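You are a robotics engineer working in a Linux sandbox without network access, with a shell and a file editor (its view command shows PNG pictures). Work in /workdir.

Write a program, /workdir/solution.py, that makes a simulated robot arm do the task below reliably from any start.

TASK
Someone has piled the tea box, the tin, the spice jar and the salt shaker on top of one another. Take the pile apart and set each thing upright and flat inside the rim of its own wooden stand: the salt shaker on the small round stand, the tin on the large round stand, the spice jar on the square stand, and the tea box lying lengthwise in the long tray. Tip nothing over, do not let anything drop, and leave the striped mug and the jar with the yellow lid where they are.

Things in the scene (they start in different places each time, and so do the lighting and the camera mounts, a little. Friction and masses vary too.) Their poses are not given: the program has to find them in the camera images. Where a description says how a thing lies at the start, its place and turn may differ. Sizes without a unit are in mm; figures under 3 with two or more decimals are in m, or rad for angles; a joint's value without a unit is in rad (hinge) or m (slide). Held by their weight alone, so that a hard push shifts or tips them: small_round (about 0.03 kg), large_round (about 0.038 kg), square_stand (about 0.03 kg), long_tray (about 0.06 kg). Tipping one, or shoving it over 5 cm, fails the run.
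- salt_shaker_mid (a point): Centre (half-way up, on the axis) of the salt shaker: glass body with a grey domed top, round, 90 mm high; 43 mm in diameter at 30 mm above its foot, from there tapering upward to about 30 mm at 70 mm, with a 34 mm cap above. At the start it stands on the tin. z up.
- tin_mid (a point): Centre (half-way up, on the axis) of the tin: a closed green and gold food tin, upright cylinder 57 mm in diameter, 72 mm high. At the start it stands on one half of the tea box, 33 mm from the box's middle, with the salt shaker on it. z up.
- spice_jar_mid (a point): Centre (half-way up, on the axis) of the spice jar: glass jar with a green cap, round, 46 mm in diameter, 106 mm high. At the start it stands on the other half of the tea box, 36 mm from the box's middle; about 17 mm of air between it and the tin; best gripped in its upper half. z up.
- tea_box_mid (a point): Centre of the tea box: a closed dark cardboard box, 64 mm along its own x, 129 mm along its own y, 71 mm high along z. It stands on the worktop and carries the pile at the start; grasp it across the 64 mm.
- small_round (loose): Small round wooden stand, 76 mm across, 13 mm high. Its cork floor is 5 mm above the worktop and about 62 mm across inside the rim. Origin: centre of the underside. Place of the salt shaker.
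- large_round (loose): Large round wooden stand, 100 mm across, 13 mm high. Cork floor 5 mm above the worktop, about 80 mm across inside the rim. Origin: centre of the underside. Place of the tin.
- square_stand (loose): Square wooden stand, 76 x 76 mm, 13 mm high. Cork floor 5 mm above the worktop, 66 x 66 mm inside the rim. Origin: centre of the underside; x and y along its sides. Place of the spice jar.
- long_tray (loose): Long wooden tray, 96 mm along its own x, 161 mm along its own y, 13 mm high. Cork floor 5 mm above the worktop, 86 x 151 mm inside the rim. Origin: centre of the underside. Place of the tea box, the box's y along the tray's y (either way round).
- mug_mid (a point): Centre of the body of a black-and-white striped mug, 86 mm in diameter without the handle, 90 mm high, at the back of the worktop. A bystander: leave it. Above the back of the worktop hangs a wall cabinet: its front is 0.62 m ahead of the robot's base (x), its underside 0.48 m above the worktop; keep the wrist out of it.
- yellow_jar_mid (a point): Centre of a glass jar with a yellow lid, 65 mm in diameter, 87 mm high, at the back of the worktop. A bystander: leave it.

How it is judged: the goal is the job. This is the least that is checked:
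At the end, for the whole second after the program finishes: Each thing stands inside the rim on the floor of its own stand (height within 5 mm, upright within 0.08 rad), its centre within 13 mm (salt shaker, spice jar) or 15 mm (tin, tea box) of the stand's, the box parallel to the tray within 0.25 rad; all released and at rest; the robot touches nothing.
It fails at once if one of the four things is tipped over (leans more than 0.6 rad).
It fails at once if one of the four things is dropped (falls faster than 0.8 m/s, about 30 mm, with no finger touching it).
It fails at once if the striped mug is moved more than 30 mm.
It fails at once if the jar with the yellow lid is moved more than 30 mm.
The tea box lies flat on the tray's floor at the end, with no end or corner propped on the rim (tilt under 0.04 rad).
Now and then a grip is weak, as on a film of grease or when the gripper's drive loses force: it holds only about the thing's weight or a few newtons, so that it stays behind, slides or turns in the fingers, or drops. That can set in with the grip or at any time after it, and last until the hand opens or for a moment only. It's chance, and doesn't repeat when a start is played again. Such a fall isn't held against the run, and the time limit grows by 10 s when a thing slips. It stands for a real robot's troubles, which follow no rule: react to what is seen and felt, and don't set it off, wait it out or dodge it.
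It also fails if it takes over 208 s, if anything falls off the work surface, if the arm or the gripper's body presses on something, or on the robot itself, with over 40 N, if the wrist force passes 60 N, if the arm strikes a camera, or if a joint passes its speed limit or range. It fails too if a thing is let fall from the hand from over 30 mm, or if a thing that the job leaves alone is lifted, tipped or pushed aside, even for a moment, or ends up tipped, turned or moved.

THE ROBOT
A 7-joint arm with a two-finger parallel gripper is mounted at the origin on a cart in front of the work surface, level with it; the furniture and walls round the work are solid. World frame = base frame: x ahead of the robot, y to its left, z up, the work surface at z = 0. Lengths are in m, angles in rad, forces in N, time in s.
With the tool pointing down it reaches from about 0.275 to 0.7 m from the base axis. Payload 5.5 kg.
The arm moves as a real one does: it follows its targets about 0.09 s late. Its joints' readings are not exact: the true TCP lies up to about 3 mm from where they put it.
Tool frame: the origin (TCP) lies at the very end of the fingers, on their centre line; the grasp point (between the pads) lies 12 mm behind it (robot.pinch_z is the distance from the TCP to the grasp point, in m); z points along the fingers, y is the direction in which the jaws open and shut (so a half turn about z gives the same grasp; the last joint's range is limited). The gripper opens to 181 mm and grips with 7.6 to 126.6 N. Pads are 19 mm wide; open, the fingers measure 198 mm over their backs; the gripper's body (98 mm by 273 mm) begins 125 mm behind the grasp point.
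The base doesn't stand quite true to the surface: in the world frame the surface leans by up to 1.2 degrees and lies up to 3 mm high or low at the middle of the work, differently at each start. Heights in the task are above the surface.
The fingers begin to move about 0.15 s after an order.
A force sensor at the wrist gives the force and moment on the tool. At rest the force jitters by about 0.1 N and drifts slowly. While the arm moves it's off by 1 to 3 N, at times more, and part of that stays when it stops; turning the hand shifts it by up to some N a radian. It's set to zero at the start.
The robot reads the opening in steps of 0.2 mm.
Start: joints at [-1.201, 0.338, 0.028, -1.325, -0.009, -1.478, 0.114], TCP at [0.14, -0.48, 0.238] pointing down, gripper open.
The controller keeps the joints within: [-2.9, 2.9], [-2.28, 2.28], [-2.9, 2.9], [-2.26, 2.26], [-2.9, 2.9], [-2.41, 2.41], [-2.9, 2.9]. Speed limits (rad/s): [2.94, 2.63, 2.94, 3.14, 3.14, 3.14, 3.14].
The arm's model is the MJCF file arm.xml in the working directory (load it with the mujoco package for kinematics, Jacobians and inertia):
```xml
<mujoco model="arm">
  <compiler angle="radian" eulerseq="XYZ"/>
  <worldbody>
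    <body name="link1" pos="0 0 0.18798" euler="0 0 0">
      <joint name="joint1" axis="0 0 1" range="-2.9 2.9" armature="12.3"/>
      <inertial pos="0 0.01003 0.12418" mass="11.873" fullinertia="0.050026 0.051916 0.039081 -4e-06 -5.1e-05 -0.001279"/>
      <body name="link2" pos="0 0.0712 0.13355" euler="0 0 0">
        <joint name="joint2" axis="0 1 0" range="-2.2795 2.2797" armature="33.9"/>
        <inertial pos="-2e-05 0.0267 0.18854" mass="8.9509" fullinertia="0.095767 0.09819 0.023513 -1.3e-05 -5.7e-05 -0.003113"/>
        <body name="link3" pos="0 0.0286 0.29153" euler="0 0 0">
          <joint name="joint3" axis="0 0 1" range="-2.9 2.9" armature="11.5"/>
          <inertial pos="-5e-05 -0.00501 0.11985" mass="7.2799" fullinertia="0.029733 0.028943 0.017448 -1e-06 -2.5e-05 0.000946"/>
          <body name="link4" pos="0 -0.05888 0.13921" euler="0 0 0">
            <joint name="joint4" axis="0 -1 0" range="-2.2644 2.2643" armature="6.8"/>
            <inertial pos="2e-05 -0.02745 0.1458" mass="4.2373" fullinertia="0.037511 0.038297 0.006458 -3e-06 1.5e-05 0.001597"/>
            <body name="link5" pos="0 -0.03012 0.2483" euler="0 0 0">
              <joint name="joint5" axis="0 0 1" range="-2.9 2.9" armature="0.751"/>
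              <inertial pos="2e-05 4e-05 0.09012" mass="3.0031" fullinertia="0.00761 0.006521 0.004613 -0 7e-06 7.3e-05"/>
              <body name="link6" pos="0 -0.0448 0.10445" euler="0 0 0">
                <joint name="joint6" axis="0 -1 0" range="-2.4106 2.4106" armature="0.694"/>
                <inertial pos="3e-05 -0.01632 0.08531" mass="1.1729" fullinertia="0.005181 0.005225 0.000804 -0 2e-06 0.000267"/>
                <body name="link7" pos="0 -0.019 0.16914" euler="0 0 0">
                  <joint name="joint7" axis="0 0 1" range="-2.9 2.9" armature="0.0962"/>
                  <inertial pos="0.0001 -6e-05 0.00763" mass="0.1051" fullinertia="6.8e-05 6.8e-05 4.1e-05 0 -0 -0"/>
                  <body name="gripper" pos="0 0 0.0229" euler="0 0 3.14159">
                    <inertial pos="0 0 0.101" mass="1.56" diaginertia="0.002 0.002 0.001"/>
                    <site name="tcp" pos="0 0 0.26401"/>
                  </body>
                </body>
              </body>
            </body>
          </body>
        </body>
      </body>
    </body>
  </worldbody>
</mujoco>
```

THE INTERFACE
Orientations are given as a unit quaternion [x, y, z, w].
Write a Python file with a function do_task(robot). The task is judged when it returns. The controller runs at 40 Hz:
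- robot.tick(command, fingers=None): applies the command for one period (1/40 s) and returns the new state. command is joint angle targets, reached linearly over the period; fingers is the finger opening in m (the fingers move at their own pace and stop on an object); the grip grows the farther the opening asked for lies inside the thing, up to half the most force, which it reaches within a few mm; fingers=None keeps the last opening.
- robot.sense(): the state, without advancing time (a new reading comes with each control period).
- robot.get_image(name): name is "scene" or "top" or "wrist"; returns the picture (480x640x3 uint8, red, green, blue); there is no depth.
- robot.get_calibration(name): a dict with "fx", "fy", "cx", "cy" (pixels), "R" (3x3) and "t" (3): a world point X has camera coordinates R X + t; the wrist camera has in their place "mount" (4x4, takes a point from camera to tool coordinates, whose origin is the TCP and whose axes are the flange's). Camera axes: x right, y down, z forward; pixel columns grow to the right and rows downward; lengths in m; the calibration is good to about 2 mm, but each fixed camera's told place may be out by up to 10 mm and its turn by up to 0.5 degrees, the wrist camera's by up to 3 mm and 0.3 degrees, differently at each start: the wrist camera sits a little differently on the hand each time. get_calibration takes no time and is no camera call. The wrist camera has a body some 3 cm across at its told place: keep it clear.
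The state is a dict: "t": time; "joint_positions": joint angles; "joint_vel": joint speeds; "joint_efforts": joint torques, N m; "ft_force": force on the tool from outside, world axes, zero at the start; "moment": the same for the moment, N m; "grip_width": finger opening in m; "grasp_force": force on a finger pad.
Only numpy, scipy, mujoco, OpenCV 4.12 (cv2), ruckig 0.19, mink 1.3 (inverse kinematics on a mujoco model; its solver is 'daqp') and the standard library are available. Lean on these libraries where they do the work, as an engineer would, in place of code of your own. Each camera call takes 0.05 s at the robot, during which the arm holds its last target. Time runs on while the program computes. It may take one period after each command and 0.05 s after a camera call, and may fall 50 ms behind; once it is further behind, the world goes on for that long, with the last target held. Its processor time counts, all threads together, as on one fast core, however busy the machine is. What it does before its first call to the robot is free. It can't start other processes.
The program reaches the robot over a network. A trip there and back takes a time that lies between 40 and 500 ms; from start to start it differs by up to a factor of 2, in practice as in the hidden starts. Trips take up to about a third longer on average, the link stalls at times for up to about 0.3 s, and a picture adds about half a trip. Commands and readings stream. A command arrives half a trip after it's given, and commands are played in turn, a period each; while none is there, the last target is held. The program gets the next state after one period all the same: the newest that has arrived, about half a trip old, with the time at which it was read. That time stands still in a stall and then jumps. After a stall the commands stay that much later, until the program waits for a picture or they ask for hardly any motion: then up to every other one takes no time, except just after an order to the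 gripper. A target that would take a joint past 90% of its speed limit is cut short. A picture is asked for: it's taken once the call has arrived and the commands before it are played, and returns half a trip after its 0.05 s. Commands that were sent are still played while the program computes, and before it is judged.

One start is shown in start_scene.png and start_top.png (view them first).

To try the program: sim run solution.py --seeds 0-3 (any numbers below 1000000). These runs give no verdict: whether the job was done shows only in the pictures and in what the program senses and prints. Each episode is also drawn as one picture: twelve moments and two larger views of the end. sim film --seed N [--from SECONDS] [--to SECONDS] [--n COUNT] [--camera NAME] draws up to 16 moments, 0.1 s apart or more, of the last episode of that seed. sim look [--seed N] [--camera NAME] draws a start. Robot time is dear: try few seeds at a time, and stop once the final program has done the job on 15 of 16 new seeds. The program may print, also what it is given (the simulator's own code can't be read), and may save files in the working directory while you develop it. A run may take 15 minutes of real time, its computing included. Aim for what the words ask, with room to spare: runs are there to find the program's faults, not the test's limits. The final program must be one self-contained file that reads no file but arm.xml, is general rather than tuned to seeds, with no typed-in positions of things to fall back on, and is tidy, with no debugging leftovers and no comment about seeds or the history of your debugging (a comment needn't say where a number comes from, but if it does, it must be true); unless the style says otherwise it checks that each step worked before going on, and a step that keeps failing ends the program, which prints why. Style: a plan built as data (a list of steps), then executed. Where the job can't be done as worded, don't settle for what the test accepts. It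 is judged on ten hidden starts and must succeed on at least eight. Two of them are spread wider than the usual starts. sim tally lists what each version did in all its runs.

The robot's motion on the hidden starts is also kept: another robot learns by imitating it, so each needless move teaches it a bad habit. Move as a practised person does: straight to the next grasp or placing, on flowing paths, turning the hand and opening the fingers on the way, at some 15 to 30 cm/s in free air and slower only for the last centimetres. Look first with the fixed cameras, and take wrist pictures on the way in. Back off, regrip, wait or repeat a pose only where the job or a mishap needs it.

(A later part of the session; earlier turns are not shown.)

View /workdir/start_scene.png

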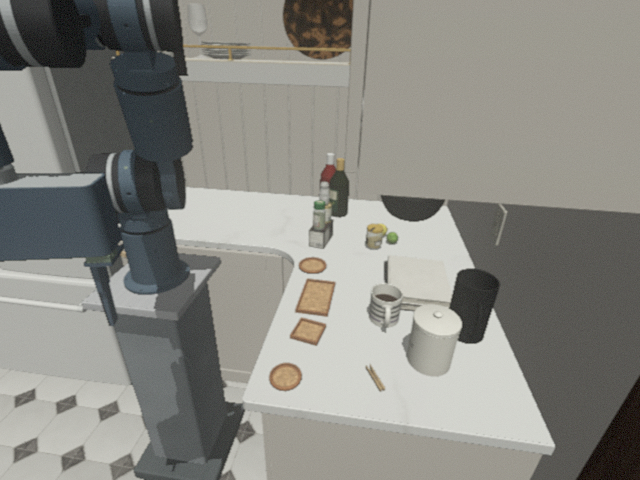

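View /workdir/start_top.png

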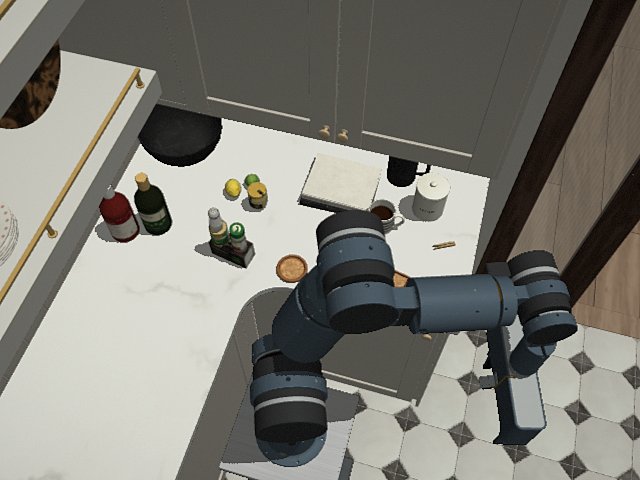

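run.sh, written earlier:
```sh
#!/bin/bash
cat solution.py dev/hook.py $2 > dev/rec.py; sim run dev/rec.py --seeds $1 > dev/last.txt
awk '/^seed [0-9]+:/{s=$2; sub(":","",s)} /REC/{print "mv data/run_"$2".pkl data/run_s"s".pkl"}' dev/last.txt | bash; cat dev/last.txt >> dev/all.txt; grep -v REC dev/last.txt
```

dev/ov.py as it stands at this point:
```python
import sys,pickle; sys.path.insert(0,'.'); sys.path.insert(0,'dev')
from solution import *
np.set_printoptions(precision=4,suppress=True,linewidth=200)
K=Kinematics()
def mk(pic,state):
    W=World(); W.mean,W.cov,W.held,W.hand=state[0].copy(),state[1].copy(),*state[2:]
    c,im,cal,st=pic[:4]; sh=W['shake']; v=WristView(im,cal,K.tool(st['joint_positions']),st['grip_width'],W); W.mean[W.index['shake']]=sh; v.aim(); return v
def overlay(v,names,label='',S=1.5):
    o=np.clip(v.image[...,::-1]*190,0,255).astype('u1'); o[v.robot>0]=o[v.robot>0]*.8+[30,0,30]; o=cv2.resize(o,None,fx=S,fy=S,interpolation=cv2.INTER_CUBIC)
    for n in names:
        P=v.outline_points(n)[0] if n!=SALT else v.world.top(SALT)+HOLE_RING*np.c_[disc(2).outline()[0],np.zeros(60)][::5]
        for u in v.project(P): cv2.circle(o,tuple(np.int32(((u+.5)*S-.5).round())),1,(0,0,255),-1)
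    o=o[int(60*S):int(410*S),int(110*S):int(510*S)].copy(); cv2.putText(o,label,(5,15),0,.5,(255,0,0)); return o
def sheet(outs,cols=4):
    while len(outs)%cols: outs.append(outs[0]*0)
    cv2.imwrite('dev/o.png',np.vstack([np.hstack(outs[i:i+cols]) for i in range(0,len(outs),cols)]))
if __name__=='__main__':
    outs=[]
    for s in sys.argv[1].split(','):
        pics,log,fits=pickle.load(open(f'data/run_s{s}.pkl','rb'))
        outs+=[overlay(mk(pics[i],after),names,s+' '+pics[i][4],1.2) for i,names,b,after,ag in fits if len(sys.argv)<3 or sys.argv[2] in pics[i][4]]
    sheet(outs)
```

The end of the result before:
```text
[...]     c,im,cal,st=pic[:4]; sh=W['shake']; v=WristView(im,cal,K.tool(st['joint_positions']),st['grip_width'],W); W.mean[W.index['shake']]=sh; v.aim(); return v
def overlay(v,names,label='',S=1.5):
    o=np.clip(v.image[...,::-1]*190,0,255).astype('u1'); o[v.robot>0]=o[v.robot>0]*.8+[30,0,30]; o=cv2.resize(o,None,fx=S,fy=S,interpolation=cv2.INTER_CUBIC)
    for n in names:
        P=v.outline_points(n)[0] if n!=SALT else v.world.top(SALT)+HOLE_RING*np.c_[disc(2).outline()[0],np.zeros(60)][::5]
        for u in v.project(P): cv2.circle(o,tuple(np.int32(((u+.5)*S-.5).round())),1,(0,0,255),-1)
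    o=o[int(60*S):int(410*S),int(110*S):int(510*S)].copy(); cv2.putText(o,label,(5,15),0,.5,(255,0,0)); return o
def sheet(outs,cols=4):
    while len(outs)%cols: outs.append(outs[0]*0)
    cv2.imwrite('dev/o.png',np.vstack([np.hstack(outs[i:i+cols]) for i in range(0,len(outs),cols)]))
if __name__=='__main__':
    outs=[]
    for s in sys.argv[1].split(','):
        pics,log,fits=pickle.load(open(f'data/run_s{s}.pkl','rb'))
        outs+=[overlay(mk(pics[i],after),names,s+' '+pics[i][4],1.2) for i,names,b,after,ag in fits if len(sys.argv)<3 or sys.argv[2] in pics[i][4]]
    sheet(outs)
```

```bash
cd /workdir && sed -i 's/W.held,W.hand=/W.held,W.jaws=/' dev/ov.py && cat > dev/inj.py <<'E'

# ---------------- development fault injection
_pick,_carry=Job.pick,Job.carry
def _pick2(self,th):
    kind,a=FAULT.get(th,(None,0))
    if kind=='slide':
        FAULT.pop(th); GRIP_HEIGHT[th]+=a
        try: _pick(self,th)
        finally: GRIP_HEIGHT[th]-=a
        self.in_hand[2]+=a; print('INJECT slide',a); return
    _pick(self,th)
    if kind=='turn':
        FAULT.pop(th); p=self.grip.place; self.grip=self.grip._replace(place=(p[0],p[1]+a,p[2])); print('INJECT turn',a)
def _carry2(self,th):
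    kind,a=FAULT.get(th,(None,0)); arm=self.arm
    if kind=='stay':
        FAULT.pop(th); print('INJECT stay'); w=arm.state['grip_width']; arm.tick(fingers=GRIP_WIDTH[th]+.012); arm.wait(lambda:False,0.6); n=len(_R.log)
        _R.edit=lambda st:dict(st,grip_width=w if len(_R.log)<n+35 else GRIP_WIDTH[th]-SQUEEZE)
        try: _carry(self,th)
        finally: _R.edit=lambda st:st
    _carry(self,th)
    if kind=='table':
        FAULT.pop(th); print('INJECT table'); W=self.world; s=W[STAND_OF[th]]
        C=[s[:2]+a*np.array([np.cos(u),np.sin(u)]) for u in np.arange(0,6.28,.2)]
        C=[c for c in C if .47<c[0]<.55 and c[1]>-.33 and c[1]<.42]
        c=max(C,key=lambda c:min(np.linalg.norm(c-W[n][:2]) for n in SHAPES if n not in (th,STAND_OF[th])))
        g=arm.pose.copy(); g[:2]=c; hi=g.copy(); g[2]=s[2]+GRIP_HEIGHT[th]+.004
        arm.follow(Route(arm.pose).to(hi).to(g,.08)); arm.tick(fingers=GRIP_WIDTH[th]+.022); arm.wait(lambda:False,.7)
        arm.follow(Route(arm.pose).to(raised(g,.09)).to(raised(g,.09)+[0,.04,0,0,0,0])); arm.tick(fingers=GRIP_WIDTH[th]-SQUEEZE); arm.wait(lambda:False,.5)
        print('put at',c); self.give_up_hold(th,arm.pose)
Job.pick,Job.carry=_pick2,_carry2
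E
(cat dev/inj.py; echo "FAULT={SALT:('turn',.2),JAR:('stay',0),TIN:('slide',.018),BOX:('stay',0)}") > dev/injA.py
(cat dev/inj.py; echo "FAULT={SALT:('table',.08),JAR:('turn',-.25),TIN:('stay',0),BOX:('slide',.015)}") > dev/injB.py
(cat dev/inj.py; echo "FAULT={SALT:('slide',.008),JAR:('slide',.022),TIN:('table',.095),BOX:('turn',.18)}") > dev/injC.py
bash dev/run.sh 7 dev/injA.py; bash dev/run.sh 16 dev/injB.py; bash dev/run.sh 28 dev/injC.py
```

```text
seed 7: ran (24.62 s, 0.21 s of it while the program computed)
  peaks (forces smoothed over 0.04 s; joint_speed as a share of its limit): {'wrist_N': 26.11, 'joint_speed': 0.31}
  printed:
      0.0 survey salt shaker  
      0.0 scan salt shaker  
      0.0 inspect salt shaker [ 0.4659 -0.0129 -0.0038  0.0156] plane [-0.0028 -0.0018  0.0104] [sal 1.00 spi 0.93 tin 0.43 tea 0.29 sma 0.80 squ 1.00 lar 1.00 fin 0.97]
      3.6 pick salt shaker [0.   0.25 0.   0.   0.  ] w 0.0324 F 64 [sal 1.00 spi 0.58 tin 0.40 tea 0.32]
    INJECT turn 0.2
      5.5 carry salt shaker min gf 63.2 w 32.3..32.3 
      7.8 align salt shaker doubt 0.000 [sal 1.00 sma 0.00] slip [ 0.04 -0.12]
      8.2 place salt shaker off [35.56 18.54 29.85 -1.57] Fz 0.3 gf 63.2 [sal 1.00 sma 0.00] slip [-2.86 -0.  ]
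    Step 'place' failed: the salt shaker came down off centre. Trying again.
     10.8 align salt shaker doubt 0.000 [sal 1.00 sma 0.00] slip [-0.07 -0.12]
     11.3 place salt shaker off [37.66 18.69 32.01 -1.57] Fz -1.8 gf 63.2 [sal 1.00 sma 0.00] slip [-2.62 -0.  ]
    Step 'place' failed: the salt shaker came down off centre. Trying again.
     14.0 align salt shaker doubt 0.000 [sal 1.00 sma 0.00] slip [ 0.16 -0.12]
     14.4 place salt shaker off [29.72 14.76 25.45 -1.57] Fz -1.3 gf 63.2 [sal 1.00 sma 0.00] slip [-2.61 -0.  ]
    Step 'place' failed: the salt shaker came down off centre. Trying again.
     17.0 align salt shaker doubt 0.000 [sal 1.00 sma 0.00] slip [ 0.03 -0.11]
     17.4 place salt shaker off [24.94 12.43 21.66 -1.58] Fz -1.0 gf 63.2 [sal 1.00 sma 0.00] slip [-2.12 -0.  ]
    Step 'place' failed: the salt shaker came down off centre. Trying again.
     20.0 align salt shaker doubt 0.000 [sal 1.00 sma 0.15] slip [ 0.85 -0.15]
     20.4 place salt shaker off [16.61  8.3  15.07 -1.57] Fz 30.0 gf 63.2 [sal 1.00 sma 0.00] slip [-2.04 -0.  ]
    Giving up at step 'place': the salt shaker came down off centre.
seed 7 drawn, picture: /workdir/pics/film_61_7.png
1 run
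seed 16: stopped at 50.92 s: the force at the wrist passed 60 N (50.92 s, 0.28 s of it while the program computed)
  peaks (forces smoothed over 0.04 s; joint_speed as a share of its limit): {'wrist_N': 65.41, 'joint_speed': 0.54}
  printed:
      0.0 survey salt shaker  
      0.0 scan salt shaker  
      0.0 inspect salt shaker [ 0.5008  0.0284 -0.0002  0.3257] plane [-0.0009  0.0002 -0.0114] [sal 1.00 spi 0.98 tin 0.40 tea 0.39 sma 0.98 squ 1.00 lar 0.83 fin 0.95]
      3.7 pick salt shaker [0.   0.25 0.   0.   0.  ] w 0.0323 F 63 [sal 1.00 spi 0.23 tin 0.27 tea 0.23]
      5.7 carry salt shaker min gf 63.1 w 32.1..32.1 
    INJECT table
    put at [ 0.547  -0.1763]
    Step 'carry' failed: the salt shaker slipped out of the fingers. Trying again.
     11.1 find salt shaker [ 0.5456 -0.1755  0.0054 -0.0009] [sal 1.00 spi 0.92 tin 0.80 tea 0.34 sma 1.00 squ 1.00]
     13.0 pick salt shaker [0.   0.25 0.   0.   0.  ] w 0.0321 F 63 [sal 1.00]
     15.4 carry salt shaker min gf 63.3 w 32.1..32.1 
     16.5 align salt shaker doubt 0.000 [sal 1.00 sma 0.35 squ 0.96] slip [0.54 0.04]
     17.1 place salt shaker off [-0.17  0.11  5.08 -1.56] Fz 17.8 gf 8.7 [sal 1.00 sma 0.42 squ 0.97] slip [ 1.75 -0.  ]
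     18.7 pick spice jar [1.2  0.4  0.   1.2  0.07] w 0.0456 F 63 [spi 1.00 tin 0.00 tea 0.00]
    INJECT turn -0.25
     22.0 carry spice jar min gf 63.3 w 45.6..45.6 
     24.8 align spice jar doubt 0.030 [spi 0.05 squ 0.50] slip [-5.69  0.01]
     25.2 place spice jar off [-0.05 -0.12  5.05 -0.53] Fz 16.6 gf 7.8 [spi 0.07 squ 0.41] slip [-3.42  0.  ]
    Step 'place' failed: the spice jar cannot be seen on its stand. Trying again.
     27.5 find spice jar [ 0.5059 -0.3425  0.0053 -0.0015] [spi 1.00 tin 0.00 tea 0.31 sma 0.70 squ 0.96]
     30.3 pick tin [0.   0.25 0.   0.   0.  ] w 0.0566 F 63 [tin 0.88 tea 0.31]
    INJECT stay
     33.6 carry tin min gf 0.0 w 45.0..56.6 
    Step 'carry' failed: the tin slipped out of the fingers. Trying again.
     34.9 find tin [ 0.5112 -0.002   0.0699 -0.0004] [tin 0.15 tea 0.80 sma 0.72 lar 0.97] [tin 0.98 tea 0.71 sma 0.72 lar 1.00]
     37.0 pick tin [0.   0.25 0.   0.   0.  ] w 0.0566 F 63 [tin 0.87 tea 0.28]
     39.4 carry tin min gf 63.2 w 56.6..56.6 
     40.9 align tin doubt 0.000 [tin 0.85 lar 0.42] slip [ 0.02 -0.02]
     41.6 place tin off [ 0.53  0.17  4.93 -1.56] Fz 14.9 gf 7.0 [tin 0.85 lar 0.43] slip [ 2.32 -0.  ]
     43.2 pick tea box [1.89 0.15 0.   1.29 0.  ] w 0.0638 F 63 [tea 0.65]
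    INJECT slide 0.015
     47.3 carry tea box min gf 63.3 w 63.8..63.8 
     49.3 align tea box doubt 0.000 [tea 0.35 lon 0.64] slip [-1.16 -0.02]
     49.8 place tea box off [-21.67 -79.28  58.19  -3.21] Fz -0.0 gf 63.3 
seed 16 drawn, picture: /workdir/pics/film_62_16.png
1 run
seed 28: stopped at 47.58 s: the arm or the gripper's body pressed on something with over 40 N (arm wrist1 on upper_left_c1) (47.58 s, 0.14 s of it while the program computed)
  peaks (forces smoothed over 0.04 s; joint_speed as a share of its limit): {'wrist_N': 31.82, 'joint_speed': 0.36}
  printed:
      0.0 survey salt shaker  
      0.0 scan salt shaker  [sma 0.95 squ 1.00 lar 0.92 lon 1.00 fin 0.95]
      3.5 inspect salt shaker [ 0.4374  0.3438 -0.0012 -0.2524] plane [-0.0003  0.0002 -0.0036] [sal 1.00 spi 0.78 tin 0.43 tea 0.33 sma 1.00 lon 0.82 fin 0.95]
      6.0 pick salt shaker [0.   0.25 0.   0.   0.  ] w 0.0321 F 63 [sal 1.00 spi 0.60 tin 0.20 tea 0.34]
    INJECT slide 0.008
      7.8 carry salt shaker min gf 63.3 w 32.0..32.0 
      9.4 align salt shaker doubt 0.006 [sal 1.00 lon 0.75 sma 0.35] slip [-5.93 -0.01]
      9.9 place salt shaker off [ 2.39  1.28  5.05 -1.57] Fz 32.4 gf 15.0 [sal 1.00 sma 0.52] slip [-7.07  0.  ]
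     11.6 pick spice jar [0.4  0.25 0.   0.4  0.  ] w 0.0456 F 63 [spi 1.00 tin 0.00 tea 0.21]
    INJECT slide 0.022
     14.7 carry spice jar min gf 63.2 w 45.6..45.6 
     17.7 align spice jar doubt 0.030 [spi 0.00 squ 0.41] slip [0. 0.]
     18.1 place spice jar off [ 2.08 -0.29  4.9  -1.27] Fz 18.7 gf 8.1 [spi 0.92 squ 0.41] slip [1.55 0.  ]
     20.3 pick tin [0.4  0.25 0.   0.4  0.  ] w 0.0566 F 63 [tin 0.80 tea 0.55]
     24.4 carry tin min gf 63.3 w 56.6..56.6 
    INJECT table
    put at [ 0.4738 -0.2863]
    Step 'carry' failed: the tin slipped out of the fingers. Trying again.
     31.6 find tin [ 0.474  -0.2911  0.0012 -0.    ] [tin 0.98 tea 0.00 lar 1.00 lon 1.00]
     34.2 pick tin [0.   0.25 0.   0.   0.  ] w 0.0564 F 63 [tin 0.78]
     36.9 carry tin min gf 63.3 w 56.4..56.4 
     38.1 align tin doubt 0.000 [tin 0.78 lar 0.42] slip [-0.83 -0.01]
     38.5 place tin off [ 2.1  -0.4   5.03 -1.56] Fz 19.3 gf 10.1 [tin 0.78 lar 0.40] slip [-0.3  0. ]
     40.1 pick tea box [1.32 0.   0.   1.8  0.  ] w 0.0638 F 63 [tea 0.43]
    INJECT turn 0.18
     45.0 carry tea box min gf 63.2 w 63.8..63.8 
     47.4 align tea box doubt 0.000 
seed 28 drawn, picture: /workdir/pics/film_63_28.png
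1 run
```

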